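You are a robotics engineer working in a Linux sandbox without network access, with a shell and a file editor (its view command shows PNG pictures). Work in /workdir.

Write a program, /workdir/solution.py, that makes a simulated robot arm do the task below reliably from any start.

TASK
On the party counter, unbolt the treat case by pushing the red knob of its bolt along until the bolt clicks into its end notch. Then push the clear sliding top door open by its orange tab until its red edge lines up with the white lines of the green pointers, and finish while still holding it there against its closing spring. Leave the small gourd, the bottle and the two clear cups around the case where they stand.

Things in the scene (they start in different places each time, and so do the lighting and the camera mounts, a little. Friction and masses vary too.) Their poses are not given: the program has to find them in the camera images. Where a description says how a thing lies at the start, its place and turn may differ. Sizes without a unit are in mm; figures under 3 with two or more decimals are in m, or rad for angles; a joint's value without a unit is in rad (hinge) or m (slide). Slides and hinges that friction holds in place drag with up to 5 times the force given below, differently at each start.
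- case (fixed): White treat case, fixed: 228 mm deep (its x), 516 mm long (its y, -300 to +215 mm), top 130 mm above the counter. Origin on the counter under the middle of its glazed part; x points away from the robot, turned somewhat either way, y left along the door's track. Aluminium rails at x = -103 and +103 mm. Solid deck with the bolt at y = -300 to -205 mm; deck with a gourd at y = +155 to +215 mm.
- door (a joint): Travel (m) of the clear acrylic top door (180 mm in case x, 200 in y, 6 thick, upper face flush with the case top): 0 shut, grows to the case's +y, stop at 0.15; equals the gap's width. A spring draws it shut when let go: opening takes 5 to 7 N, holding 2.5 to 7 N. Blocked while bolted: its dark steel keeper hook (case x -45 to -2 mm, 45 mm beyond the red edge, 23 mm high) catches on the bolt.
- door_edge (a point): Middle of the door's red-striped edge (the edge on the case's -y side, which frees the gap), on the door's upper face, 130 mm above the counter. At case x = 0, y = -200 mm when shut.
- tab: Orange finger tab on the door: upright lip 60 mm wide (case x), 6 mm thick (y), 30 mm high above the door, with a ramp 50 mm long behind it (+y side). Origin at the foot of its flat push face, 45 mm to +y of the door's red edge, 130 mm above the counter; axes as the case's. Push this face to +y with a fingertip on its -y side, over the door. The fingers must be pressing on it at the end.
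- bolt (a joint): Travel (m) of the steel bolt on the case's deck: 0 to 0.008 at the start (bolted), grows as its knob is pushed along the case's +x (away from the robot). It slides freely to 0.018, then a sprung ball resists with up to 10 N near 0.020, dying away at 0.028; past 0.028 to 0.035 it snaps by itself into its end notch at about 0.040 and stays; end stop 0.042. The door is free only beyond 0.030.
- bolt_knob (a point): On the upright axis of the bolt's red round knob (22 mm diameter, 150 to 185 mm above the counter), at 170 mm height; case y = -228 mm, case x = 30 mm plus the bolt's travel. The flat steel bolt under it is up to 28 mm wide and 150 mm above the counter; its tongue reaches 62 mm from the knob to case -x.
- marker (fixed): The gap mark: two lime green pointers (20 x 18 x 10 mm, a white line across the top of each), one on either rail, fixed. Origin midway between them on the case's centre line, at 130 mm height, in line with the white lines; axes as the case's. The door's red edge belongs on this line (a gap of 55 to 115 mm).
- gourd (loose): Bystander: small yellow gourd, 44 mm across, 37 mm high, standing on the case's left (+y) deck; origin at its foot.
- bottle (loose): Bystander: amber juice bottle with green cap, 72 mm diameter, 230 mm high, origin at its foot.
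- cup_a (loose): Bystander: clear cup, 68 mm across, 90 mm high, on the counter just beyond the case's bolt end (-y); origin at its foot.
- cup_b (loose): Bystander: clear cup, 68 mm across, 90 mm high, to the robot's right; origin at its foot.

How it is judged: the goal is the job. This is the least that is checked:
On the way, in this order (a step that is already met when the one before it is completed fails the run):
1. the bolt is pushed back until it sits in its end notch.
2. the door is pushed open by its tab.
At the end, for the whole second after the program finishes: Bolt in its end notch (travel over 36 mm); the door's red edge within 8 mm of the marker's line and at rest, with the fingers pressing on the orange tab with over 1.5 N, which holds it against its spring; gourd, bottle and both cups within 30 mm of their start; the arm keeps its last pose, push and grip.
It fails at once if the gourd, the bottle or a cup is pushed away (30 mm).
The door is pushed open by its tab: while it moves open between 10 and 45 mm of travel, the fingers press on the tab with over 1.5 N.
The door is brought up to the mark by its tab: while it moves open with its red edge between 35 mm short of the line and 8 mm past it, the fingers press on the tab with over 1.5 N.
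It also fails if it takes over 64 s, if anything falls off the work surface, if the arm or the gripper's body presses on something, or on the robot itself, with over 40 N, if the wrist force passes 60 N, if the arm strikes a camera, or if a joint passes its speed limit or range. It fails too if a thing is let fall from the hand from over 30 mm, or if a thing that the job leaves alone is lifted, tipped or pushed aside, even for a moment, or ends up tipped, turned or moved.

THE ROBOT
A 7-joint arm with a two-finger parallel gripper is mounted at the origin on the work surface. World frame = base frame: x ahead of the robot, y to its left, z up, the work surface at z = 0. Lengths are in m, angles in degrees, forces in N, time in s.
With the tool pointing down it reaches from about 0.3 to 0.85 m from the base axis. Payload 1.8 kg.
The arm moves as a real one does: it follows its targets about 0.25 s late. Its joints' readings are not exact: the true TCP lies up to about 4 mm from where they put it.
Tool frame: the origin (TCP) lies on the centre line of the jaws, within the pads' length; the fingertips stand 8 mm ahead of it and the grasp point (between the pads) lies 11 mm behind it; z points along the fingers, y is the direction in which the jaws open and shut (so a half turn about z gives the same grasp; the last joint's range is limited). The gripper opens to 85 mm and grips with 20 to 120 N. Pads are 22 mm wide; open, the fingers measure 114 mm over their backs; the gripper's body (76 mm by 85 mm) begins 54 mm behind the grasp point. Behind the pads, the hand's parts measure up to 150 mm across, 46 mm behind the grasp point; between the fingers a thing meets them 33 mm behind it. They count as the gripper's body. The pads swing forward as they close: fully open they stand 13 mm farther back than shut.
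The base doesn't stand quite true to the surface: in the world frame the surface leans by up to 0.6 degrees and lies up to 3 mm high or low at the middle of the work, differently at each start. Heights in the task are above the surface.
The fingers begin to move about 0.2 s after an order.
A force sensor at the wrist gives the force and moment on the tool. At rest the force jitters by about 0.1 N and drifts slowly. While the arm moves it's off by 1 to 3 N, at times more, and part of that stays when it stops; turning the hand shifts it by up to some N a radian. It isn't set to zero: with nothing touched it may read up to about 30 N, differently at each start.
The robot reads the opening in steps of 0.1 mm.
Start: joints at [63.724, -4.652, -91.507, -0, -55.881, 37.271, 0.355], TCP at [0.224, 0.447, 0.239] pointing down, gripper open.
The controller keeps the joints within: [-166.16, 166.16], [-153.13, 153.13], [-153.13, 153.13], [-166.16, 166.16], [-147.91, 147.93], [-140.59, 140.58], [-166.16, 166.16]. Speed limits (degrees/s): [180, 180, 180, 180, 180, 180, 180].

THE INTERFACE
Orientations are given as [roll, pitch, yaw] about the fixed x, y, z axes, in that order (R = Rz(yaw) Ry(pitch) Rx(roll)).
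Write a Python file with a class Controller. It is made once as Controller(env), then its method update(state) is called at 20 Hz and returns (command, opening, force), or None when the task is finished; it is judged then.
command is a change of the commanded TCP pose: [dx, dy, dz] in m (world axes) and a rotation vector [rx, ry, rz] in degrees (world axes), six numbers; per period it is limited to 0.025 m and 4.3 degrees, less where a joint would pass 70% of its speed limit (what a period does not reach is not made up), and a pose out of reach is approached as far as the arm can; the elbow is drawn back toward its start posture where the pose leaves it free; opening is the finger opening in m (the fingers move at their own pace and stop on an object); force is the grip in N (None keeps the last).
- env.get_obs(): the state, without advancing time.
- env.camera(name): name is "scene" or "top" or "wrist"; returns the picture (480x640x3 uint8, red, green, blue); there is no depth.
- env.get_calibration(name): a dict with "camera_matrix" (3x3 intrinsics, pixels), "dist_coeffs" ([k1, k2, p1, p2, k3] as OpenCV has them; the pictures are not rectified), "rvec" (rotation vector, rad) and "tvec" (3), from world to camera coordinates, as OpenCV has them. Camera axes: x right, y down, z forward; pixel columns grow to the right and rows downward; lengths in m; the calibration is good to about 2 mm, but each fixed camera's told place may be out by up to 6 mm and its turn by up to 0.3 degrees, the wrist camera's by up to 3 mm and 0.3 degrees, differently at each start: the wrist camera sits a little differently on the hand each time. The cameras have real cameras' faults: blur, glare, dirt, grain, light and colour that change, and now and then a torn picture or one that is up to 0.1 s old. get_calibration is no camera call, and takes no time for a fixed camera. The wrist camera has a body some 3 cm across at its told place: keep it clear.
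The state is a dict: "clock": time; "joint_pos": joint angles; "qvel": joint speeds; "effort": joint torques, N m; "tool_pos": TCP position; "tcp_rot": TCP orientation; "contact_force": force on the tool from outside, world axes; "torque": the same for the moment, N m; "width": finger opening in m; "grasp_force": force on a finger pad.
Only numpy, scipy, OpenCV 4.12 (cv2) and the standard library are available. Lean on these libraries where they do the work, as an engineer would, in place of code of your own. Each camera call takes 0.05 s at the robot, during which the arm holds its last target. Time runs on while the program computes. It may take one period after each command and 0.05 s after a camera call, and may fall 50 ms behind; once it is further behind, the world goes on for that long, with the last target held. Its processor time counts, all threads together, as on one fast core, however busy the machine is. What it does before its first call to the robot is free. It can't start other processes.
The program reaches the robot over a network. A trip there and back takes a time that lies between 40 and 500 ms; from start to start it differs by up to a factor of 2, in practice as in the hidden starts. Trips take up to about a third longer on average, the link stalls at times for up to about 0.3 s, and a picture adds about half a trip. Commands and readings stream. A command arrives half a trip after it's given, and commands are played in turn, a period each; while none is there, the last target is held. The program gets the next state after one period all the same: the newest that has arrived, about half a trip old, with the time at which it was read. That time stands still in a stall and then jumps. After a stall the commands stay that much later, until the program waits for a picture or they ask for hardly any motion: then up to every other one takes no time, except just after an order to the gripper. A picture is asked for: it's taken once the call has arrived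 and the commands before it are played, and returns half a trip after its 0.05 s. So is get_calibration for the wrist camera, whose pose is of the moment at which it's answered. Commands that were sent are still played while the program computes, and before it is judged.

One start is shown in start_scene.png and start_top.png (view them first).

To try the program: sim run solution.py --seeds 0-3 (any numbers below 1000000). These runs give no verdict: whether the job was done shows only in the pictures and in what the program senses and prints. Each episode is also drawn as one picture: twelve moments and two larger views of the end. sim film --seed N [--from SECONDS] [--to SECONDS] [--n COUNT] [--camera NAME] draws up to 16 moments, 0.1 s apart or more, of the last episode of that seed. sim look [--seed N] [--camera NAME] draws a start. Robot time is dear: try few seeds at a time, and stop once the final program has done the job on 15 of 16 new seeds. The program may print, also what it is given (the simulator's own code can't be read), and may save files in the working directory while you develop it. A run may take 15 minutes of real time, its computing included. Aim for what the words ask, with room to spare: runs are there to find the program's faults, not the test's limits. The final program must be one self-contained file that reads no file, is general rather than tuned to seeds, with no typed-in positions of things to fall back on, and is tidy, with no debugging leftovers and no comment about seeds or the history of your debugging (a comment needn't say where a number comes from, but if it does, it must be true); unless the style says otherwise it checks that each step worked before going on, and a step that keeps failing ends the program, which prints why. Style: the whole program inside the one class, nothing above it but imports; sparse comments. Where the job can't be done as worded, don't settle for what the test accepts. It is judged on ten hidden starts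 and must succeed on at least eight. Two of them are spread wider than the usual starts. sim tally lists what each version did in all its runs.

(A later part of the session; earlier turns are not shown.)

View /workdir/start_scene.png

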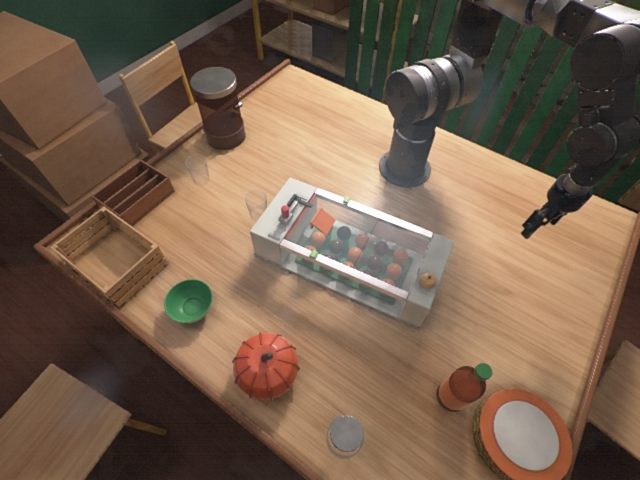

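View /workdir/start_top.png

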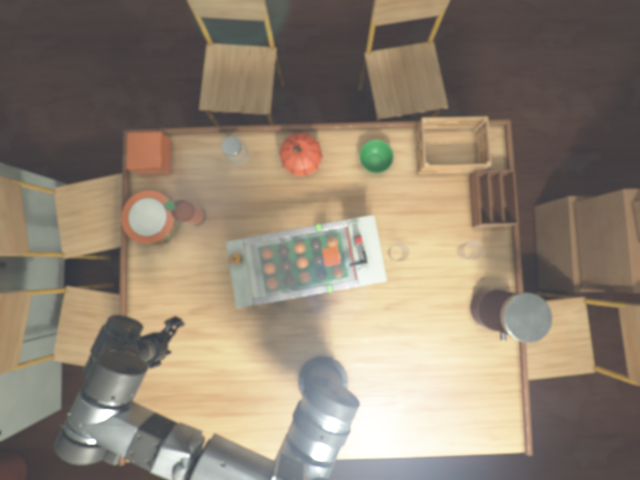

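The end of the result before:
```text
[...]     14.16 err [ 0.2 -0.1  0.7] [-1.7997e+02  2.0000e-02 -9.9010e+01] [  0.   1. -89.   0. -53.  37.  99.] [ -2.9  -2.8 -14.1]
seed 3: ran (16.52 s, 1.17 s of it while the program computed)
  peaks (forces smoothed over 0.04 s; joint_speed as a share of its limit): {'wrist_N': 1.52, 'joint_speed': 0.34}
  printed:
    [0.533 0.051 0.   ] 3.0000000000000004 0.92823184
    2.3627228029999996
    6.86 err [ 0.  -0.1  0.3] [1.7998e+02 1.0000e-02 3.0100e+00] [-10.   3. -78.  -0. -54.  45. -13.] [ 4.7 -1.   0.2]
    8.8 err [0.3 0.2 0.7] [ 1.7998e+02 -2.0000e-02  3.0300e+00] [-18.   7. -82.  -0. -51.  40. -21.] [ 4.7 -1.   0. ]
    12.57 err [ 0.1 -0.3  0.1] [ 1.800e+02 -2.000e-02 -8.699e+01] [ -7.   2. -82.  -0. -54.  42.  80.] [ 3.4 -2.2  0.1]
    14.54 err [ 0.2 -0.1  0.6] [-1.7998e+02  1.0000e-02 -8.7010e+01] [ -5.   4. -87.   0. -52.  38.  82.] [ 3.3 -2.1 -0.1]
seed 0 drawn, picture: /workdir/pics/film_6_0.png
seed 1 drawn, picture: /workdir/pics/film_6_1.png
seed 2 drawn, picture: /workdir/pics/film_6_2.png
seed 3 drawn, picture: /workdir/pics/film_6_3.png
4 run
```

```bash
cd /workdir; python3 -c "
import cv2,numpy as np,pickle,glob
rows=[]
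for f in sorted(glob.glob('data/p1_*')):
    log,pics=pickle.load(open(f,'rb'))
    r=[]
    for p in pics:
        if p[0]=='wrist':
            im=p[1].astype('f4'); g=230/np.percentile(im,95); print(round(g,2),end=' '); r.append(np.clip(im*g,0,255).astype('u1')[...,::-1])
    rows.append(np.hstack(r))
cv2.imwrite('m1.png',np.vstack(rows))
log,pics=pickle.load(open(f,'rb'))
for s,c in log[:45:2]: print(round(s['clock'],2),np.round((s['tool_pos']-c)*1e3,1),np.round(c,3),s['width'])
"
```

View /workdir/m1.png

View /workdir/pics/film_6_1.png

```text
1.0 1.0 1.07 1.02 2.13 2.13 2.17 2.11 1.31 1.25 1.33 1.28 5.23 5.23 4.89 4.79 0.0 [ -3.1  -5.3 -10.6] [0.224 0.447 0.241] 0.085407
1.47 [ -3.2  -5.3 -23. ] [0.224 0.447 0.253] 0.085407
1.57 [ -3.2  -5.4 -42.9] [0.224 0.447 0.273] 0.085407
1.68 [ -3.2  -5.4 -65.1] [0.224 0.447 0.295] 0.085407
1.77 [ -3.   -4.8 -82.6] [0.224 0.447 0.315] 0.078792
1.86 [ -2.   -2.8 -85. ] [0.224 0.447 0.327] 0.06747299999999999
1.98 [ -1.   -0.2 -64.7] [0.224 0.447 0.329] 0.050274
2.07 [ -2.1   2.9 -45.9] [0.226 0.445 0.329] 0.036162
2.17 [ -5.2   7.2 -27.1] [0.229 0.441 0.329] 0.020139
2.27 [ -9.9  13.1 -12.5] [0.234 0.435 0.328] 0.004704
2.37 [-16.5  19.7  -5. ] [0.24  0.428 0.328] 0.0
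2.48 [-23.6  26.3  -1.9] [0.248 0.419 0.327] 0.0
2.57 [-29.6  33.5   0.3] [0.257 0.409 0.327] 0.0
2.67 [-34.2  40.9   4.3] [0.267 0.397 0.326] 0.0
2.77 [-39.4  47.    6.3] [0.278 0.385 0.325] 0.0
2.87 [-45.5  52.9   5.2] [0.29  0.371 0.324] 0.0
2.97 [-50.2  58.4   4.7] [0.303 0.356 0.323] 0.0
3.07 [-54.6  63.6   4.8] [0.317 0.34  0.322] 0.0
3.17 [-58.5  68.2   5. ] [0.331 0.323 0.321] 0.0
3.27 [-61.1  71.3   5.2] [0.346 0.306 0.32 ] 0.0
3.38 [-64.1  75.    5.5] [0.361 0.288 0.319] 0.0
3.47 [-67.9  79.4   5.9] [0.377 0.27  0.318] 0.0
3.58 [-69.   80.8   6. ] [0.393 0.251 0.317] 0.0
```

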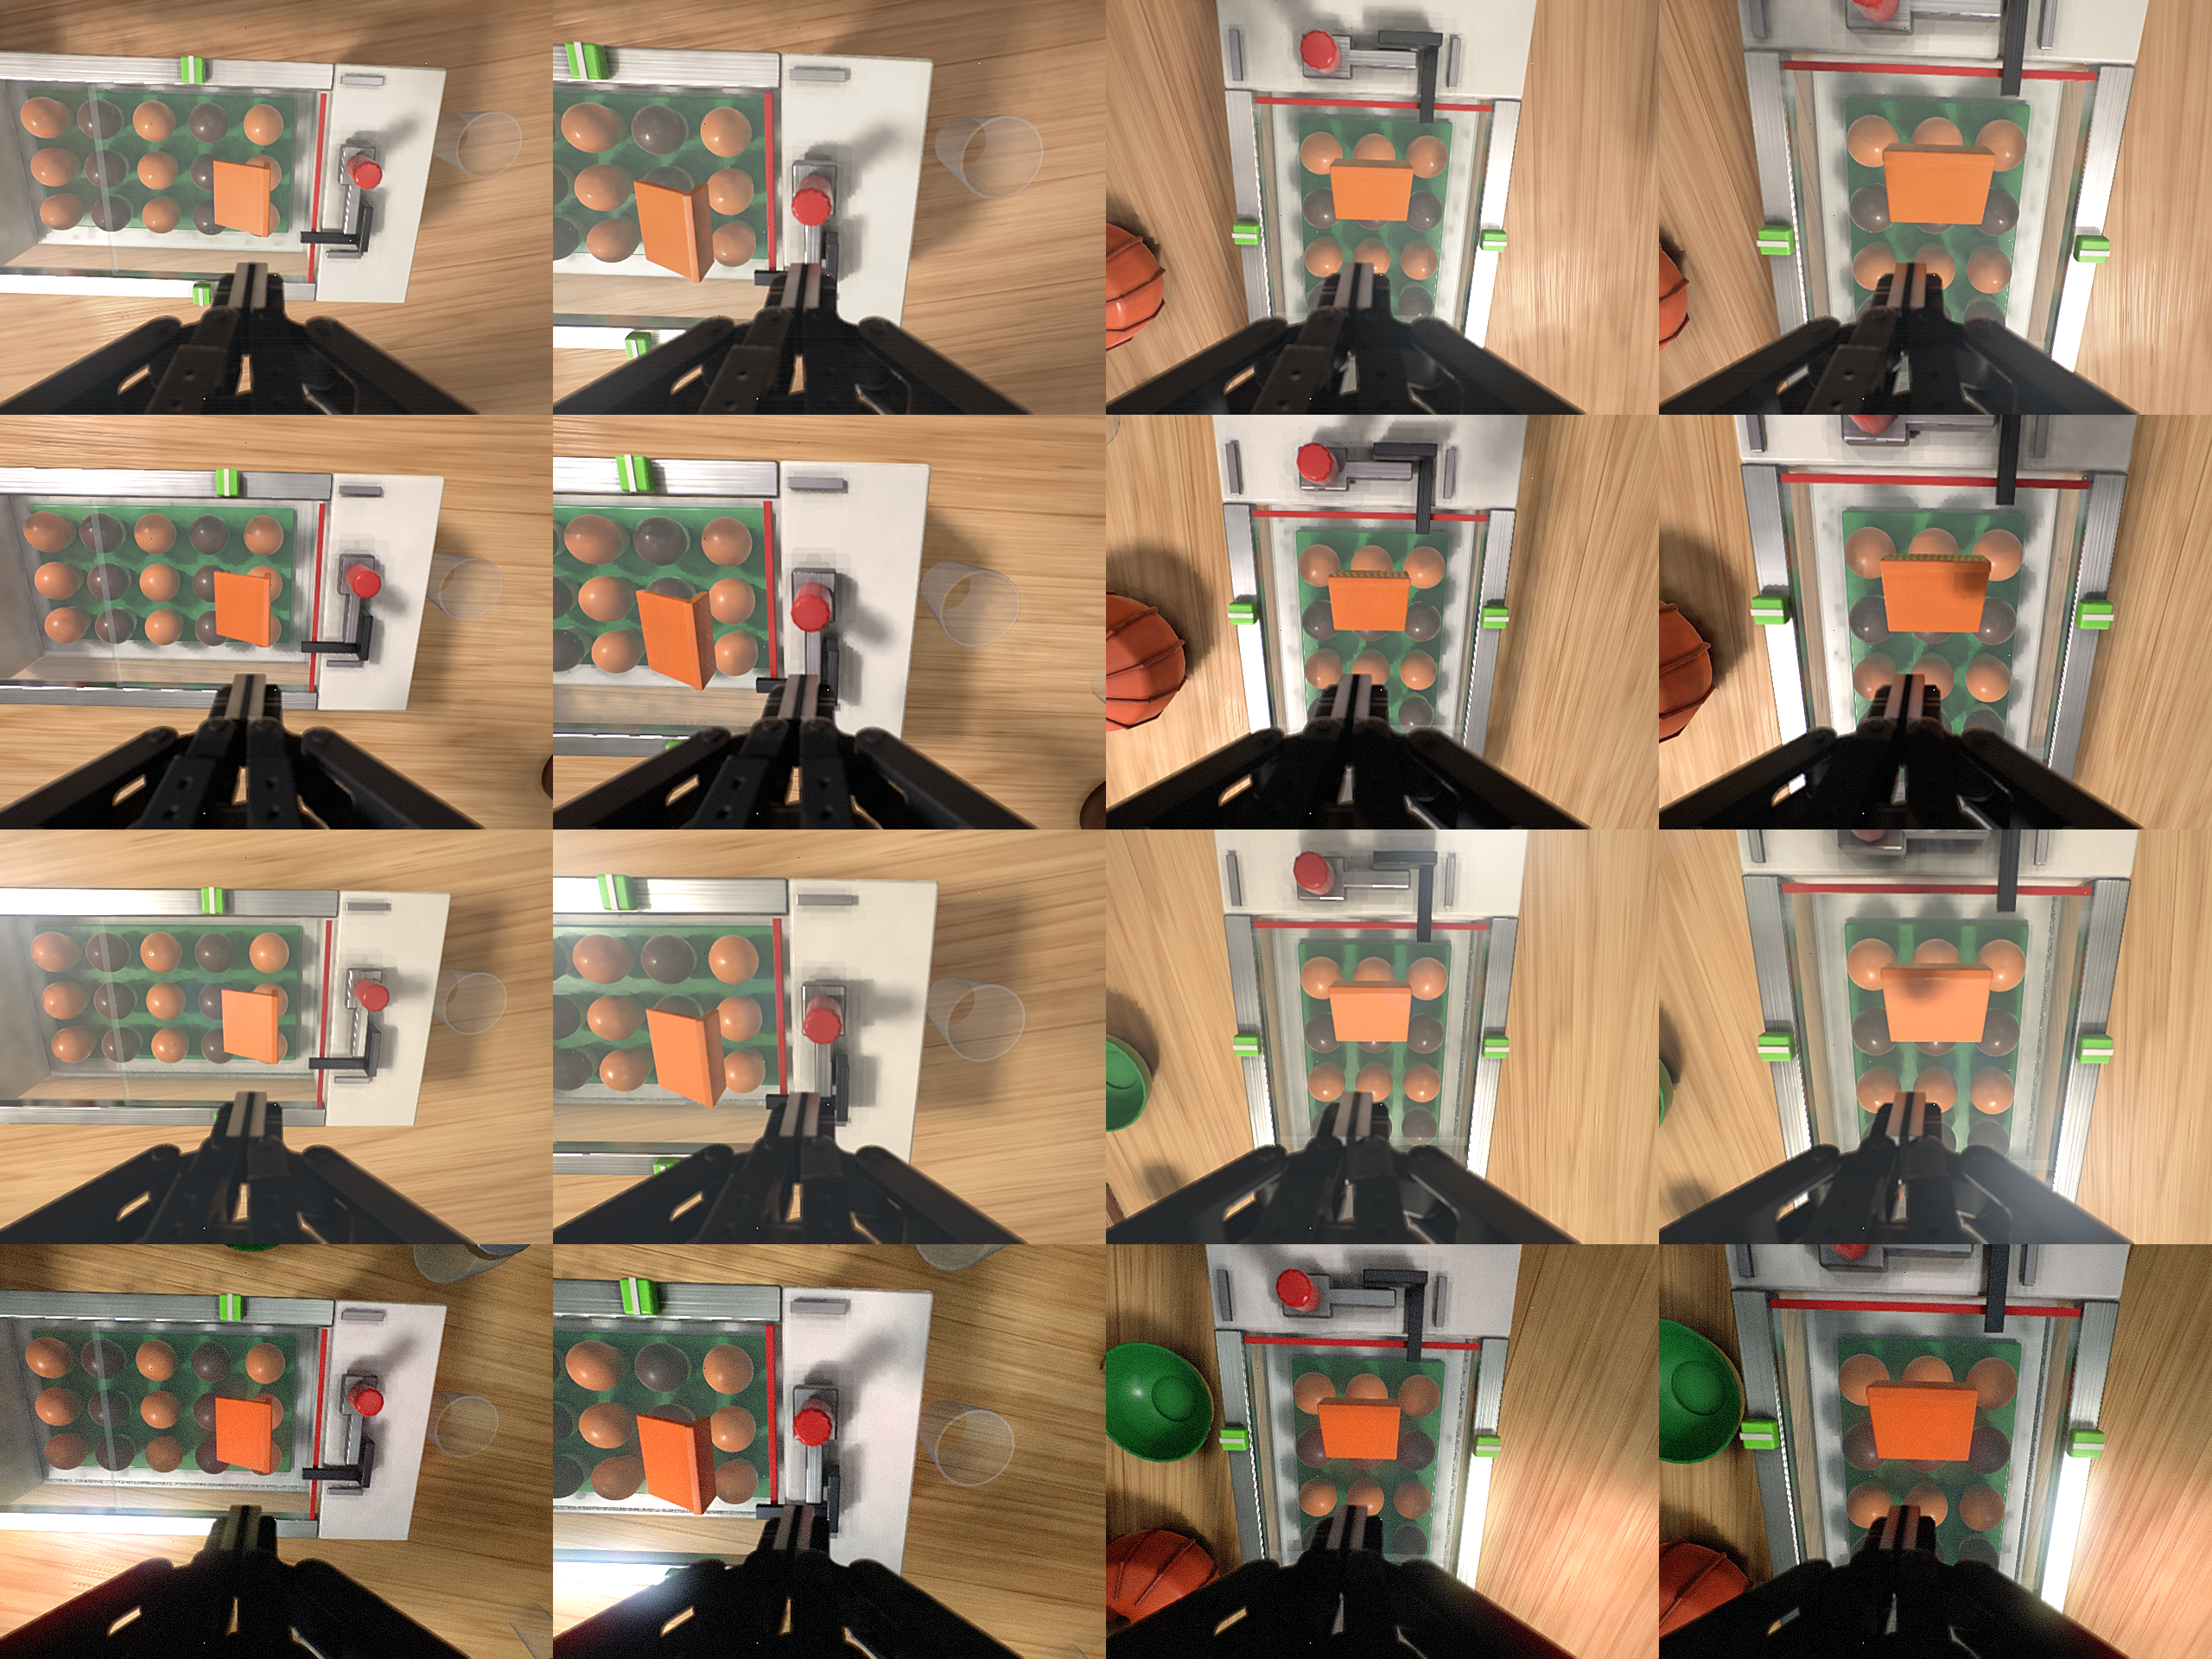

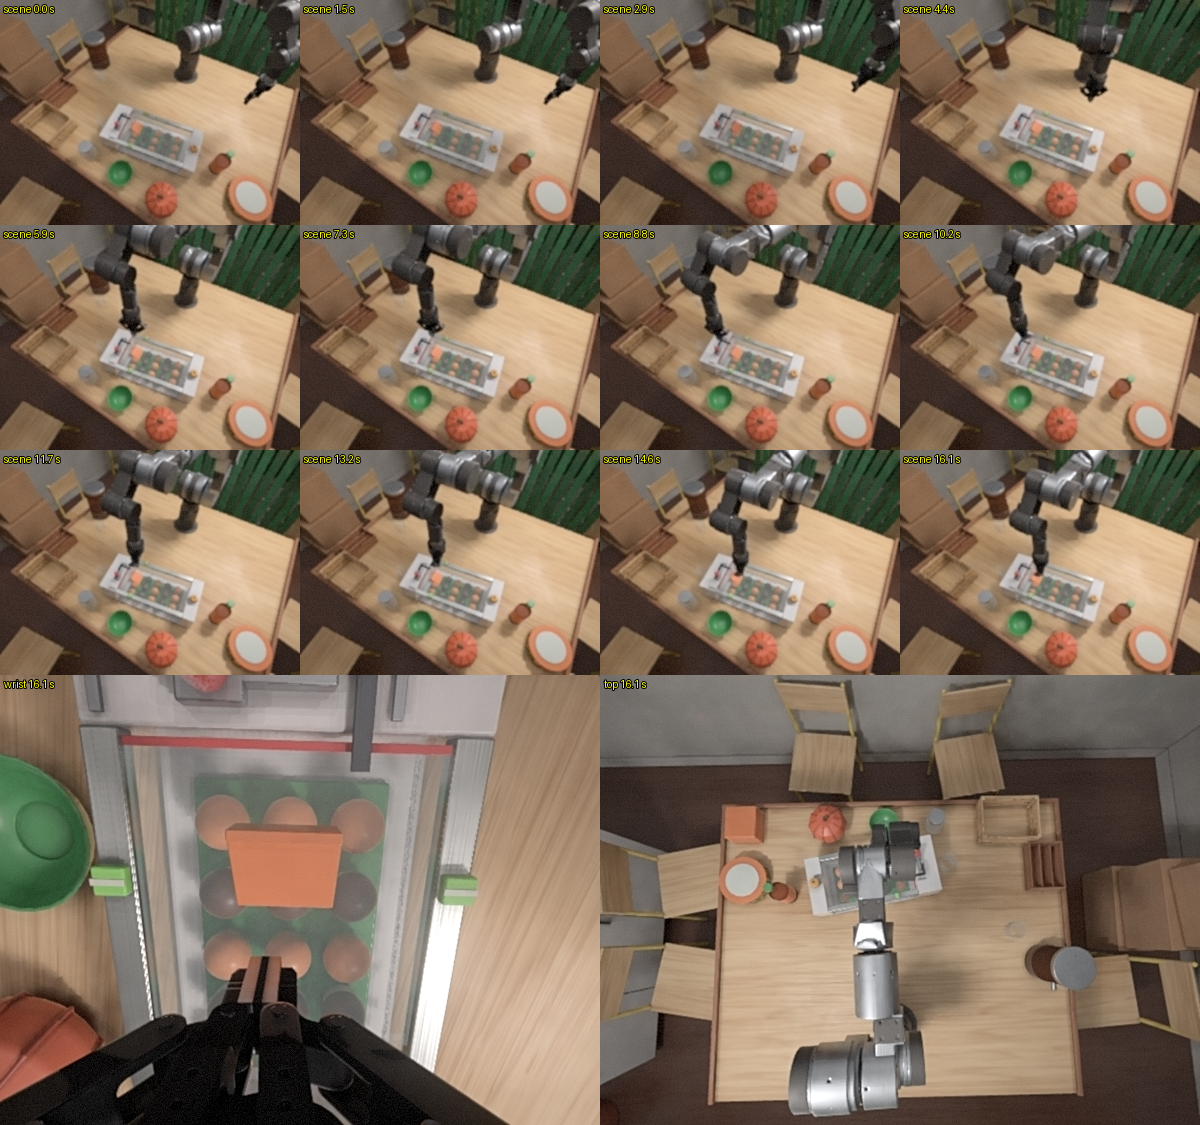

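```bash
cd /workdir; cat > dev/r2.py <<'E'
import cv2,numpy as np,pickle,glob
from scipy.spatial.transform import Rotation as R
rows=[]
for f in sorted(glob.glob('data/p1_*')):
    log,pics=pickle.load(open(f,'rb'))
    _,org,yaw,_=pics[2]; _,im,k,s=pics[5]
    im=im.astype('f4'); im=np.clip(im*230/np.percentile(im,95),0,255).astype('u1')
    xs=np.arange(0.14,-0.14,-0.0003); ys=np.arange(-0.27,-0.07,0.0003)
    X,Y=np.meshgrid(xs,ys)
    P=org+R.from_euler('z',yaw).apply(np.dstack([X,Y,0*X+0.13]).reshape(-1,3))
    uv=cv2.projectPoints(P,k['rvec'],k['tvec'],k['camera_matrix'],k['dist_coeffs'])[0].reshape(*X.shape,2).astype('f4')
    rows.append(cv2.remap(im,uv,None,cv2.INTER_CUBIC)[...,::-1])
cv2.imwrite('m1.png',np.vstack([np.hstack(rows[:2]),np.hstack(rows[2:])]))
E
python3 dev/r2.py
```

View /workdir/m1.png

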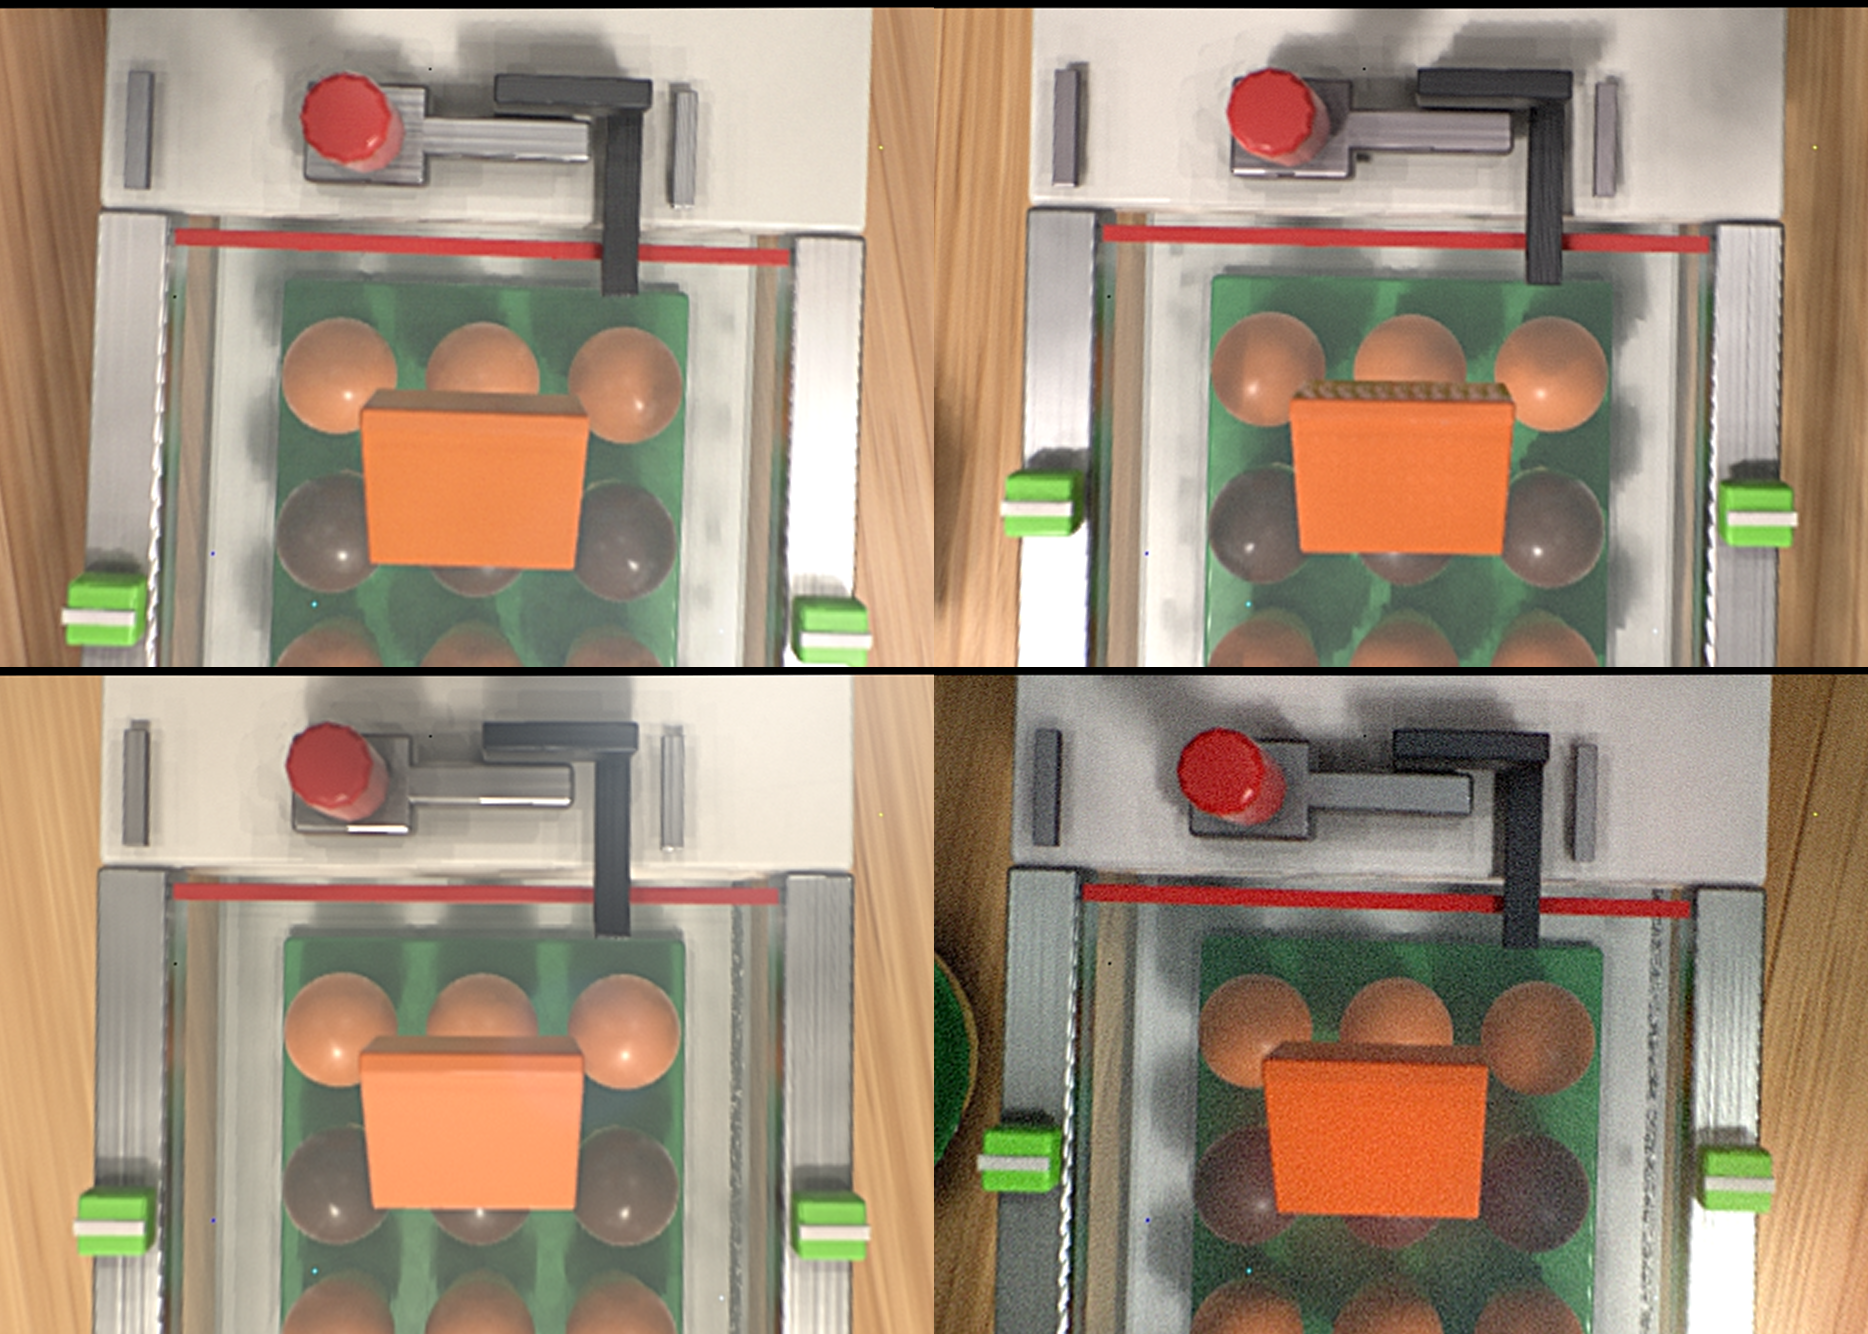

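```bash
cd /workdir; cat > solution.py <<'E'
import cv2
import numpy as np
from scipy import ndimage, stats
from scipy.spatial.transform import Rotation


class Controller:
    """Unbolts the treat case, then holds its door open at the mark.

    Lengths are in mm and, unless named otherwise, in the case's frame.
    """

    class Failure(Exception):
        pass

    PERIOD = 0.05
    TOP = 130
    RAIL_X, POINTER_TOP = 103, 140
    EDGE_Y, STRIPE_WIDTH = -200, 5
    TAB_Y = -155
    KNOB_X, KNOB_Y, KNOB_Z, KNOB_RADIUS = 30, -228, 169, 11
    PAD_HALF_WIDTH = 11
    OPENING, GRIP = 0.005, 60
    CLEAR_Z, KNOB_PUSH_Z, TAB_PUSH_Z = 215, 172, 149
    # The wrist camera sits off the jaws' centre line; here it sees both rails.
    TAB_PUSH_X = 11
    BOLT_HEADING, DOOR_HEADING = 0, -90
    VIEWS = ((15, -130, 275), (45, -145, 305), (-15, -140, 290), (25, -150, 260))

    def __init__(self, env):
        cv2.setNumThreads(1)
        self.env = env
        self.templates = {yaw: self.case_template(yaw) for yaw in range(-36, 37, 3)}
        self.script = self.run()

    def update(self, state):
        self.state = state
        try:
            return next(self.script), self.OPENING, self.GRIP
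        except StopIteration:
            return None
        except self.Failure as failure:
            print("Stopped:", failure)
            return None

    # The job

    def run(self):
        self.locate_case()
        self.adopt_pose()
        yield from self.move(self.target + (0, 0, 90), self.attitude, 200)
        travel = yield from self.survey()
        yield from self.unbolt(travel)
        yield from self.open_door()

    def survey(self):
        """Refines the case's pose and the mark from above; returns the bolt's travel."""
        for view in self.VIEWS:
            yield from self.go(view, self.DOOR_HEADING, 280)
            found = self.measure(self.read_case, (2, 2, 4, 1, 2, 2))
            if found is not None:
                self.origin, self.yaw, self.mark_y = found[:3], found[3], found[4]
                return found[5]
        raise self.Failure("the wrist camera cannot make out the pointers, red edge and knob")

    def unbolt(self, travel):
        touch = self.KNOB_X - self.KNOB_RADIUS - self.PAD_HALF_WIDTH
        for goal in (37, 40, 42):
            start = touch + travel - 13
            yield from self.go((start, self.KNOB_Y, self.CLEAR_Z), self.BOLT_HEADING)
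            if (yield from self.lower((start, self.KNOB_Y, self.KNOB_PUSH_Z))):
                yield from self.push((touch + goal - 6, self.KNOB_Y, self.KNOB_PUSH_Z), 22, 22)
                yield from self.push((touch + goal, self.KNOB_Y, self.KNOB_PUSH_Z), 8, 16)
            yield from self.withdraw((-8, 0, 0))
            travel = yield from self.survey()
            if travel > 36:
                print(f"Bolt in its notch, travel {travel:.1f} mm")
                return
        raise self.Failure(f"the bolt stays at {travel:.0f} mm, short of its notch")

    def open_door(self):
        x, z = self.TAB_PUSH_X, self.TAB_PUSH_Z
        touch = self.TAB_Y - self.PAD_HALF_WIDTH
        for _ in range(2):
            yield from self.go((x, touch - 13, self.CLEAR_Z), self.DOOR_HEADING)
            if (yield from self.lower((x, touch - 13, z))):
                y = touch + self.mark_y - self.EDGE_Y - 7
                if (yield from self.push((x, touch + 8, z), 15, 18)) \
                        and (yield from self.push((x, y, z), 30, 20)) \
                        and (yield from self.align_door(y)):
                    return
            # Ease the door shut before letting go of it.
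            here = self.to_case(self.target)
            yield from self.move(self.to_world((x, touch - 13, here[2])), self.attitude, 50)
            yield from self.withdraw((0, 0, 0))
            yield from self.survey()
        raise self.Failure("the door could not be brought to the mark and held there")

    def align_door(self, y):
        for _ in range(5):
            found = self.measure(self.read_shortfall, (1.5,))
            if found is None:
                print("The red edge is not seen near the mark")
                return False
            shortfall = found[0]
            holding = -self.turn(self.yaw).inv().apply(self.load())[1]
            if abs(shortfall) < 1.5:
                print(f"Red edge {-shortfall:+.1f} mm from the line, held with {holding:.1f} N")
                return holding > 1.0
            y += np.clip(shortfall, -15, 15)
            if not (yield from self.push((self.TAB_PUSH_X, y, self.TAB_PUSH_Z), 10, 20)):
                return False
        return False

    # Motion

    @staticmethod
    def turn(degrees):
        return Rotation.from_euler("z", degrees, degrees=True)

    def to_world(self, points):
        return self.origin + self.turn(self.yaw).apply(np.array(points, float))

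    def to_case(self, points):
        return self.turn(self.yaw).inv().apply(points - self.origin)

    def position(self):
        return 1000 * np.array(self.state["tool_pos"])

    def load(self):
        return np.array(self.state["contact_force"]) - self.tare

    def adopt_pose(self):
        self.target = self.position()
        self.attitude = Rotation.from_euler("xyz", self.state["tcp_rot"], degrees=True)

    def move(self, target, attitude, speed, force_limit=None):
        """Streams a smooth straight move in world mm; False if the force limit cut it short."""
        shift = target - self.target
        twist = (attitude * self.attitude.inv()).as_rotvec(degrees=True)
        duration = max(np.linalg.norm(shift) / speed, np.linalg.norm(twist) / 65)
        count = int(duration / self.PERIOD) + 1
        ramp = np.hanning(12 if speed > 60 else 7)[1:-1]
        shares = np.convolve(np.ones(count), ramp)
        for share in shares / shares.sum():
            if force_limit and np.linalg.norm(self.load()) > force_limit:
                print(f"Unexpected force of {np.linalg.norm(self.load()):.0f} N")
                back, self.target = self.position() - self.target, self.position()
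                yield np.r_[back / 1000, 0, 0, 0]
                return False
            self.target = self.target + share * shift
            self.attitude = Rotation.from_rotvec(share * twist, degrees=True) * self.attitude
            yield np.r_[share * shift / 1000, share * twist]
        return True

    def settle(self):
        """Waits until the arm rests; True if it rests on its target."""
        trail = []
        for step in range(60):
            yield np.zeros(6)
            now, here = self.state["clock"], self.position()
            trail.append((now, here))
            arrived = np.linalg.norm(here - self.target) < 2
            window = 0.15 if arrived else 0.6
            earlier = [p for t, p in trail if t <= now - window]
            if earlier and np.linalg.norm(here - earlier[-1]) < 0.6:
                return arrived
        return False

    def go(self, point, heading, speed=180):
        attitude = Rotation.from_euler("xyz", (180, 0, self.yaw + heading), degrees=True)
        for _ in range(3):
            yield from self.move(self.to_world(point), attitude, speed)
            if (yield from self.settle()):
                return
            self.adopt_pose()
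        raise self.Failure("the arm does not reach its pose over the case")

    def zero_force(self):
        readings = []
        for _ in range(4):
            yield np.zeros(6)
            readings.append(self.state["contact_force"])
        self.tare = np.mean(readings, axis=0)

    def push(self, point, speed, force_limit):
        free = yield from self.move(self.to_world(point), self.attitude, speed, force_limit)
        yield from self.settle()
        return free

    def lower(self, point):
        yield from self.zero_force()
        free = yield from self.push(point, 45, 9)
        if not free or np.linalg.norm(self.load()) > 5:
            print("The fingers met something on the way down")
            return False
        yield from self.zero_force()
        return True

    def withdraw(self, step):
        point = self.to_case(self.target) + step
        yield from self.move(self.to_world(point), self.attitude, 50)
        point[2] = self.CLEAR_Z
        yield from self.move(self.to_world(point), self.attitude, 150)

    # Camera geometry

    @staticmethod
    def rectify(image, calibration, grid):
        """Samples the image at a grid of world points."""
        pixels = cv2.projectPoints(
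            grid.reshape(-1, 3) / 1000, calibration["rvec"], calibration["tvec"],
            calibration["camera_matrix"], calibration["dist_coeffs"])[0]
        pixels = pixels.reshape(*grid.shape[:2], 2).astype(np.float32)
        return cv2.remap(image, pixels, None, cv2.INTER_LINEAR, borderMode=cv2.BORDER_REPLICATE)

    @staticmethod
    def plane(xs, ys, z):
        return np.stack(np.meshgrid(xs, ys, [z], indexing="ij"), -1)[:, :, 0].astype(float)

    def patch(self, shot, xs, ys, z):
        grid = self.plane(xs, ys, z)
        return self.rectify(*shot, self.to_world(grid.reshape(-1, 3)).reshape(grid.shape))

    # Rough pose from the fixed cameras, on a 6 mm grid

    @staticmethod
    def contrast(image):
        log = np.log(image.astype(np.float32) + 20)
        planes = np.dstack([log.mean(2) / 2, log[..., 0] - log[..., 1], log[..., 1] - log[..., 2]])
        return cv2.GaussianBlur(planes, (0, 0), 0.8) - cv2.GaussianBlur(planes, (0, 0), 5)

    def case_template(self, yaw):
        parts = (
            (-114, 114, -300, 215, (215, 215, 210)),  # body
            (-92, 92, -200, 155, (150, 145, 135)),  # glazing
            (-60, 60, -140, 130, (115, 125, 95)),  # treats
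            (-90, 90, -200, -193, (190, 70, 60)),  # red edge
            (-30, 30, -155, -100, (235, 125, 65)),  # tab
            (-45, -33, -245, -195, (60, 60, 60)),  # keeper
            (-45, 20, -243, -222, (90, 90, 90)),  # bolt
            (23, 50, -240, -217, (190, 50, 50)),  # knob
        )
        image = np.full((786, 906, 3), (210, 170, 125), np.uint8)
        for x0, x1, y0, y1, colour in parts:
            corners = self.turn(yaw).apply([(x0, y0, 0), (x1, y0, 0), (x1, y1, 0), (x0, y1, 0)])
            cv2.fillConvexPoly(image, np.int32(corners[:, 1::-1] + (453, 393)), colour)
        small = cv2.resize(image, (151, 131), interpolation=cv2.INTER_AREA)
        return self.contrast(small)[25:-25, 17:-17]

    def locate_case(self):
        xs, ys = np.arange(50, 1010, 6), np.arange(-660, 750, 6)
        grid = self.plane(xs, ys, self.TOP)
        for _ in range(3):
            scores = 0
            for name in ("top", "scene"):
                image = cv2.GaussianBlur(self.env.camera(name), (0, 0), 0.8)
                view = self.contrast(self.rectify(image, self.env.get_calibration(name), grid))
                scores = scores + np.array([cv2.matchTemplate(view, t, cv2.TM_CCOEFF_NORMED)
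                                            for t in self.templates.values()])
            if scores.max() > 0.55:
                k, i, j = np.unravel_index(scores.argmax(), scores.shape)
                self.yaw = list(self.templates)[k]
                rows, columns = self.templates[self.yaw].shape[:2]
                self.origin = np.array([xs[i + rows // 2], ys[j + columns // 2], 0.0])
                return
        raise self.Failure("the fixed cameras do not show the case")

    # Fine measurements from the wrist camera, on a 1 mm grid

    @staticmethod
    def greenness(image):
        """Positive on the pointers, negative on red, near zero on white, grey and wood."""
        image = cv2.GaussianBlur(cv2.medianBlur(image, 3).astype(np.float32), (0, 0), 0.7)
        log = np.log(image / max(np.percentile(image, 90), 1) + 0.12).astype(np.float32)
        return log[..., 1] - (log[..., 0] + log[..., 2]) / 2

    def measure(self, reader, tolerance):
        """Returns the mean of the first two pictures' readings that agree, or None."""
        calibration = self.env.get_calibration("wrist")
        readings = []
        for attempt in range(4):
            reading = reader((self.greenness(self.env.camera("wrist")), calibration))
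            if reading is not None:
                for other in readings:
                    if np.all(np.abs(reading - other) < tolerance):
                        return (reading + other) / 2
                readings.append(reading)
            elif attempt and not readings:
                break
        return None

    @staticmethod
    def best_match(patch, template, min_score, min_contrast):
        """Sub-pixel index in the patch of the template's centre, or None."""
        template = template.astype(np.float32)
        score = cv2.matchTemplate(patch, template, cv2.TM_CCOEFF_NORMED)
        contrast = cv2.matchTemplate(patch, template, cv2.TM_CCOEFF) / template.var() / template.size
        score[contrast < min_contrast] = 0
        i, j = np.unravel_index(score.argmax(), score.shape)
        if score[i, j] < min_score or not (0 < i < score.shape[0] - 1 and 0 < j < score.shape[1] - 1):
            return None
        peak = score[i - 1:i + 2, j - 1:j + 2]
        offset = np.array(ndimage.center_of_mass(peak - peak.min() + 1e-6)) - 1
        return (i, j) + offset + (np.array(template.shape) - 1) / 2

    def find_pointer(self, shot, side, y_low, y_high, reach):
        xs = side * self.RAIL_X + np.arange(-reach - 14, reach + 15)
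        ys = np.arange(y_low - 14, y_high + 15)
        dx, dy = np.abs(np.mgrid[-13:14, -13:14])
        template = cv2.GaussianBlur(((dx <= 10) & (dy <= 9) & (dy > 2)).astype(np.float32), (0, 0), 1)
        found = self.best_match(self.patch(shot, xs, ys, self.POINTER_TOP), template, 0.5, 0.08)
        return None if found is None else np.array([xs[0] + found[0], ys[0] + found[1], self.POINTER_TOP])

    def find_edge(self, shot, y, z, reach):
        """The door's edge as (slope, y at x = 0), or None."""
        xs, ys = np.arange(-80, 81), np.arange(y - reach, y + reach + 1)
        red = -ndimage.uniform_filter1d(self.patch(shot, xs, ys, z), 5, axis=0)[2::4]
        band = ndimage.gaussian_filter1d(red, 1.5, axis=1)
        ridge = band[:, 6:-6] - np.maximum(band[:, :-12], band[:, 12:])
        strong = ridge.max(1) > 0.04
        if strong.sum() < 16:
            return None
        x, peak = xs[2::4][strong], ys[6:-6][ridge.argmax(1)][strong]
        slope, offset = stats.siegelslopes(peak, x)
        on_line = np.abs(peak - slope * x - offset) < 1.5
        if on_line.sum() < 16:
            return None
        slope, offset = np.polyfit(x[on_line], peak[on_line], 1)
        return slope, offset - self.STRIPE_WIDTH / 2

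    def find_knob(self, shot, z):
        xs, ys = np.arange(-15, 116), self.KNOB_Y + np.arange(-42, 43)
        disc = np.hypot(*np.mgrid[-16:17, -16:17]) <= self.KNOB_RADIUS + 0.5
        template = -cv2.GaussianBlur(disc.astype(np.float32), (0, 0), 1.2)
        found = self.best_match(self.patch(shot, xs, ys, z), template, 0.6, 0.06)
        return None if found is None else np.array([xs[0] + found[0], ys[0] + found[1], z])

    def read_case(self, shot):
        """The case's world x, y, z and yaw, the mark's y and the bolt's travel, or None."""
        pointers = [self.find_pointer(shot, side, -175, -55, 25) for side in (-1, 1)]
        if any(p is None for p in pointers):
            return None
        # The pointers' known spacing gives their distance, and so the case's height.
        calibration = shot[1]
        eye = self.to_case(-1000 * Rotation.from_rotvec(calibration["rvec"]).inv().apply(calibration["tvec"]))
        near, far = eye + (pointers - eye) * 2 * self.RAIL_X / np.linalg.norm(pointers[1] - pointers[0])
        mark = (near + far) / 2
        rise = mark[2] - self.POINTER_TOP
        if abs(self.origin[2] + rise) > 15:
            return None
        edge = self.find_edge(shot, self.EDGE_Y, self.TOP + rise, 35)
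        knob = self.find_knob(shot, self.KNOB_Z + rise)
        if edge is None or knob is None:
            return None
        slope = (far[1] - near[1]) / (far[0] - near[0])
        if abs(slope - edge[0]) > 0.025:
            return None
        twist = np.degrees(np.arctan((slope + edge[0]) / 2))
        turn = self.turn(twist)
        gap = (mark[1] - edge[0] * mark[0] - edge[1]) * np.cos(np.radians(twist))
        origin = mark - turn.apply((0, self.EDGE_Y + gap, self.POINTER_TOP))
        knob = turn.inv().apply(knob - origin)
        if abs(knob[1] - self.KNOB_Y) > 6 or not 45 < gap < 125:
            return None
        return np.r_[self.to_world(origin), self.yaw + twist, self.EDGE_Y + gap, knob[0] - self.KNOB_X]

    def read_shortfall(self, shot):
        """How far the door's edge is short of the white lines, or None."""
        edge = self.find_edge(shot, self.mark_y, self.TOP, 28)
        if edge is None:
            return None
        pointers = [self.find_pointer(shot, side, self.mark_y - 8, self.mark_y + 8, 8) for side in (-1, 1)]
        # With both pointers hidden, the line as surveyed from above stands in.
        marks = [p for p in pointers if p is not None] or [(0, self.mark_y)]
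        return np.array([np.mean([m[1] - edge[0] * m[0] - edge[1] for m in marks])])
E
cat > dev/t1.py <<'E'
import sys; sys.path.insert(0,'.')
import cv2,numpy as np,pickle,glob,time
from solution import Controller
np.set_printoptions(precision=1,suppress=True)
c=Controller(None)
for f in sorted(glob.glob('data/p1_*')):
    log,pics=pickle.load(open(f,'rb'))
    _,org,yaw,_=pics[2]; c.origin=org*1000; c.yaw=np.degrees(yaw)
    _,im,k,s=pics[5]
    for it in range(2):
        t=time.process_time(); r=c.read_case((c.greenness(im),k)); print(r,round(time.process_time()-t,3))
        c.origin,c.yaw=r[:3],r[3]
    for i in (3,4,5,6):
        _,im,k,s=pics[i]; sh=(c.greenness(im),k)
        print('  ',i,[c.find_pointer(sh,sd,-175,-55,20) for sd in (-1,1)],np.array(c.find_edge(sh,-200,130,30)),c.find_knob(sh,169))
E
python3 dev/t1.py
```

```text
[492.9  33.9   4.9 -10.9 -90.3   3.8] 0.072
[493.2  34.    4.8 -11.  -90.3   4.2] 0.053
   3 [array([-102.9,  -92.3,  140. ]), array([103.1, -92.2, 140. ])] [   0.  -202.5] [  29.  -233.7  169. ]
   4 [array([-100.9,  -92.9,  140. ]), array([103.1, -92.3, 140. ])] [   0.  -202.5] [  27.1 -230.4  169. ]
   5 [array([-102.9,  -90.9,  140. ]), array([103. , -89.8, 140. ])] [  -0.  -200.5] [  34.1 -229.7  169. ]
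   6 [array([-102.1,  -91.1,  140. ]), array([102.8, -89.8, 140. ])] [  -0.  -200.5] [  30.9 -230.1  169. ]
[ 535.    49.9    0.1    2.1 -118.7    3.1] 0.052
[ 535.4   50.     0.1    1.8 -118.8    3.6] 0.054
   3 [None, array([ 103.9, -118.4,  140. ])] [  -0. -200.] [  29.1 -231.1  169. ]
   4 [None, array([ 103.9, -118.4,  140. ])] [   0.  -200.3] [  27.1 -227.6  169. ]
   5 [array([-103. , -119.4,  140. ]), array([ 103. , -118.3,  140. ])] [   0.  -200.2] [  33.8 -229.7  169. ]
   6 [array([-102.1, -119.6,  140. ]), array([ 103. , -118.4,  140. ])] [   0.  -200.5] [  29.7 -227.2  169. ]
[ 537.    94.5    0.3   -9.4 -100.8    6.2] 0.065
[ 537.    94.7    0.4   -9.4 -101.1    6.1] 0.078
   3 [None, array([ 103.1, -104.4,  140. ])] [   0.  -203.5] [  31.  -234.7  169. ]
   4 [None, array([ 103.2, -104.7,  140. ])] [   0.  -203.5] [  29.3 -231.2  169. ]
   5 [array([-103. , -101.3,  140. ]), array([ 103. , -101.1,  140. ])] [  -0.  -200.5] [  36.2 -229.8  169. ]
   6 [array([-102.9, -101.4,  140. ]), array([ 103. , -101.4,  140. ])] [  -0.  -200.5] [  29.2 -224.1  169. ]
[ 614.7  116.2    0.2   10.4 -119.1   11. ] 0.074
[ 614.8  116.4    0.3   10.3 -119.5   11. ] 0.07
   3 [None, array([ 101.2, -118.8,  140. ])] [   0.  -199.6] [  33.3 -230.9  169. ]
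   4 [None, array([ 101.1, -119.4,  140. ])] [   0.  -199.6] [  31.8 -227.1  169. ]
   5 [array([-103. , -119.4,  140. ]), array([ 103. , -119.4,  140. ])] [  -0.  -200.5] [  41.  -229.7  169. ]
   6 [array([-102.9, -119.8,  140. ]), array([ 102.9, -119.7,  140. ])] [  -0.  -200.5] [  33.4 -227.   169. ]
```

```bash
cd /workdir; python3 - <<'E'
s=open('solution.py').read()
s=s.replace("KNOB_X, KNOB_Y, KNOB_Z, KNOB_RADIUS = 30, -228, 169, 11","KNOB_X, KNOB_Y, KNOB_TOP, KNOB_RADIUS = 30, -228, 185, 11").replace("self.KNOB_Z +","self.KNOB_TOP +")
s=s.replace("VIEWS = ((15, -130, 275), (45, -145, 305), (-15, -140, 290), (25, -150, 260))","VIEWS = ((55, -135, 275), (20, -150, 300), (80, -125, 305), (40, -150, 255))")
s=s.replace('''    @staticmethod
    def best_match(patch,''','''    @staticmethod
    def vertex(before, peak, after):
        return (after - before) / np.maximum(2 * (2 * peak - before - after), 1e-6)

    def best_match(self, patch,''')
s=s.replace('''        score[contrast < min_contrast] = 0
        i, j = np.unravel_index(score.argmax(), score.shape)
''','''        i, j = np.unravel_index((score * (contrast > min_contrast)).argmax(), score.shape)
''')
s=s.replace('''        peak = score[i - 1:i + 2, j - 1:j + 2]
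        offset = np.array(ndimage.center_of_mass(peak - peak.min() + 1e-6)) - 1
''','''        offset = np.clip([self.vertex(*score[i - 1:i + 2, j]), self.vertex(*score[i, j - 1:j + 2])], -1, 1)
''')
s=s.replace('''        strong = ridge.max(1) > 0.04
        if strong.sum() < 16:
            return None
        x, peak = xs[2::4][strong], ys[6:-6][ridge.argmax(1)][strong]
''','''        rows = np.flatnonzero(ridge[:, 1:-1].max(1) > 0.04)
        if len(rows) < 16:
            return None
        j = ridge[rows, 1:-1].argmax(1) + 1
        x = xs[2::4][rows]
        peak = ys[6 + j] + np.clip(self.vertex(*(ridge[rows, j + k] for k in (-1, 0, 1))), -1, 1)
''')
open('solution.py','w').write(s)
E
sed -i 's/find_knob(sh,169)/find_knob(sh,185)/' dev/t1.py; python3 dev/t1.py
cat > dev/mk.py <<'E'
s=open('/workdir/solution.py').read()
s+='''

import pickle, time
Base=Controller
class Rec:
    def __init__(s,env,c): s.env=env; s.c=c; s.pics=[]; s.k={}
    def camera(s,n):
        im=s.env.camera(n); s.pics.append(dict(name=n,im=im,k=s.k.get(n),t=s.c.state['clock'],frame=(getattr(s.c,'origin',None),getattr(s.c,'yaw',None),getattr(s.c,'mark_y',None)),reader=getattr(s.c,'rd',None))); return im
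    def get_calibration(s,n):
        s.k[n]=s.env.get_calibration(n)
        if n!='wrist': s.pics[-1]['k']=s.k[n]
        return s.k[n]
class Controller(Base):
    def __init__(s,env):
        super().__init__(env); s.env=Rec(env,s); s.log=[]
    def measure(s,reader,tol):
        s.rd=reader.__name__
        def r(shot):
            v=reader(shot); print('  %.1f'%s.state['clock'],s.rd,None if v is None else np.round(v,1).tolist()); return v
        return super().measure(r,tol)
    def update(s,st):
        r=super().update(st)
        if hasattr(s,'target'): s.log.append((st,s.to_case(s.target),s.to_case(s.position()),s.turn(s.yaw).inv().apply(s.load()) if hasattr(s,'tare') else np.zeros(3)))
        if r is None:
            f='/workdir/data/r_%d.pkl'%int(time.time()*1000); print(f); pickle.dump((s.log,s.env.pics),open(f,'wb'))
        return r
'''
open('/workdir/dev/logged.py','w').write(s)
E
python3 dev/mk.py; sim run dev/logged.py --seeds 0-1
```

```text
[493.1  33.9   4.6 -10.9 -90.1   0.5] 0.083
[493.   33.9   4.7 -10.8 -90.2   0.5] 0.063
   3 [array([-102.9,  -91.8,  140. ]), array([103.2, -92.2, 140. ])] [  -0. -202.] [  32.2 -228.7  185. ]
   4 [array([-101.1,  -92.4,  140. ]), array([103.2, -92.4, 140. ])] [  -0.  -202.5] [  32.3 -231.2  185. ]
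   5 [array([-103. ,  -90.4,  140. ]), array([103., -90., 140.])] [  -0. -200.] [  30.5 -227.4  185. ]
   6 [array([-102.3,  -90.6,  140. ]), array([102.6, -89.9, 140. ])] [  -0. -200.] [  27.6 -226.9  185. ]
[ 535.    49.9    0.3    2.  -118.8   -0.1] 0.081
[ 535.    49.9    0.2    2.  -118.8   -0.1] 0.08
   3 [None, array([ 103.7, -118.8,  140. ])] [  -0.  -199.9] [  32.4 -226.5  185. ]
   4 [None, array([ 103.6, -118.8,  140. ])] [  -0. -200.] [  32.4 -228.6  185. ]
   5 [array([-103., -119.,  140.]), array([ 103. , -118.5,  140. ])] [  -0. -200.] [  29.9 -227.4  185. ]
   6 [array([-102.3, -119.3,  140. ]), array([ 102.8, -118.8,  140. ])] [  -0.  -200.3] [  26.4 -224.1  185. ]
[ 537.    94.5    0.5   -9.4 -101.     2.6] 0.078
[ 536.9   94.5    0.5   -9.4 -101.     2.6] 0.079
   3 [None, array([ 103.4, -104.3,  140. ])] [  -0.  -203.3] [  34.7 -229.1  185. ]
   4 [None, array([ 103.5, -104.6,  140. ])] [  -0.  -203.4] [  34.7 -231.5  185. ]
   5 [array([-103. , -101.1,  140. ]), array([ 103. , -100.9,  140. ])] [  -0. -200.] [  32.6 -227.   185. ]
   6 [array([-102.5, -101.3,  140. ]), array([ 103. , -101.3,  140. ])] [  -0.  -200.2] [  26.3 -220.6  185. ]
[ 614.8  116.2    0.4   10.3 -119.3    6.6] 0.084
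[ 614.8  116.2    0.5   10.3 -119.3    6.5] 0.076
   3 [None, array([ 101.4, -118.7,  140. ])] [   0.  -199.6] [  36.1 -225.8  185. ]
   4 [None, array([ 101.2, -119.4,  140. ])] [   0.  -199.6] [  36.1 -227.9  185. ]
   5 [array([-103. , -119.3,  140. ]), array([ 103. , -119.3,  140. ])] [   0. -200.] [  36.5 -227.   185. ]
   6 [array([-102.7, -119.7,  140. ]), array([ 102.5, -119.7,  140. ])] [   0.  -200.4] [  29.5 -223.5  185. ]
seed 0: ran (50.46 s, 0.39 s of it while the program computed)
  peaks (forces smoothed over 0.04 s; joint_speed as a share of its limit): {'wrist_N': 23.43, 'joint_speed': 0.4}
  printed:
      7.3 read_case [493.6, 33.6, 4.1, -10.8, -90.1, 1.1]
      7.3 read_case [493.6, 33.6, 4.1, -10.8, -90.1, 1.1]
    Unexpected force of 22 N
      20.2 read_case [493.5, 33.7, 4.0, -10.8, -90.2, 17.0]
      20.2 read_case [493.7, 33.6, 3.7, -10.8, -90.1, 17.0]
      34.5 read_case [493.7, 33.6, 4.1, -10.8, -90.1, 38.6]
      34.5 read_case [493.7, 33.6, 4.1, -10.8, -90.1, 38.6]
    Bolt in its notch, travel 38.6 mm
      46.1 read_shortfall [6.5]
      46.1 read_shortfall [6.5]
      48.2 read_shortfall [-0.0]
      48.2 read_shortfall [-0.0]
    Red edge +0.0 mm from the line, held with 6.7 N
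    /workdir/data/r_1799218361218.pkl
seed 1: ran (35.17 s, 0.46 s of it while the program computed)
  peaks (forces smoothed over 0.04 s; joint_speed as a share of its limit): {'wrist_N': 17.38, 'joint_speed': 0.39}
  printed:
      7.6 read_case [615.6, 116.0, 1.0, 10.3, -119.6, 7.4]
      7.6 read_case [615.7, 116.0, 1.0, 10.3, -119.6, 7.3]
      20.9 read_case [614.7, 115.9, 0.8, 10.3, -119.7, 39.6]
      20.9 read_case [614.4, 115.8, 0.8, 10.4, -119.7, 39.5]
    Bolt in its notch, travel 39.6 mm
      31.1 read_shortfall [6.1]
      31.1 read_shortfall [6.2]
      33.1 read_shortfall [0.2]
      33.1 read_shortfall [0.2]
    Red edge -0.2 mm from the line, held with 5.9 N
    /workdir/data/r_1799218324149.pkl
seed 0 drawn, picture: /workdir/pics/film_8_0.png
seed 1 drawn, picture: /workdir/pics/film_8_1.png
2 run
```

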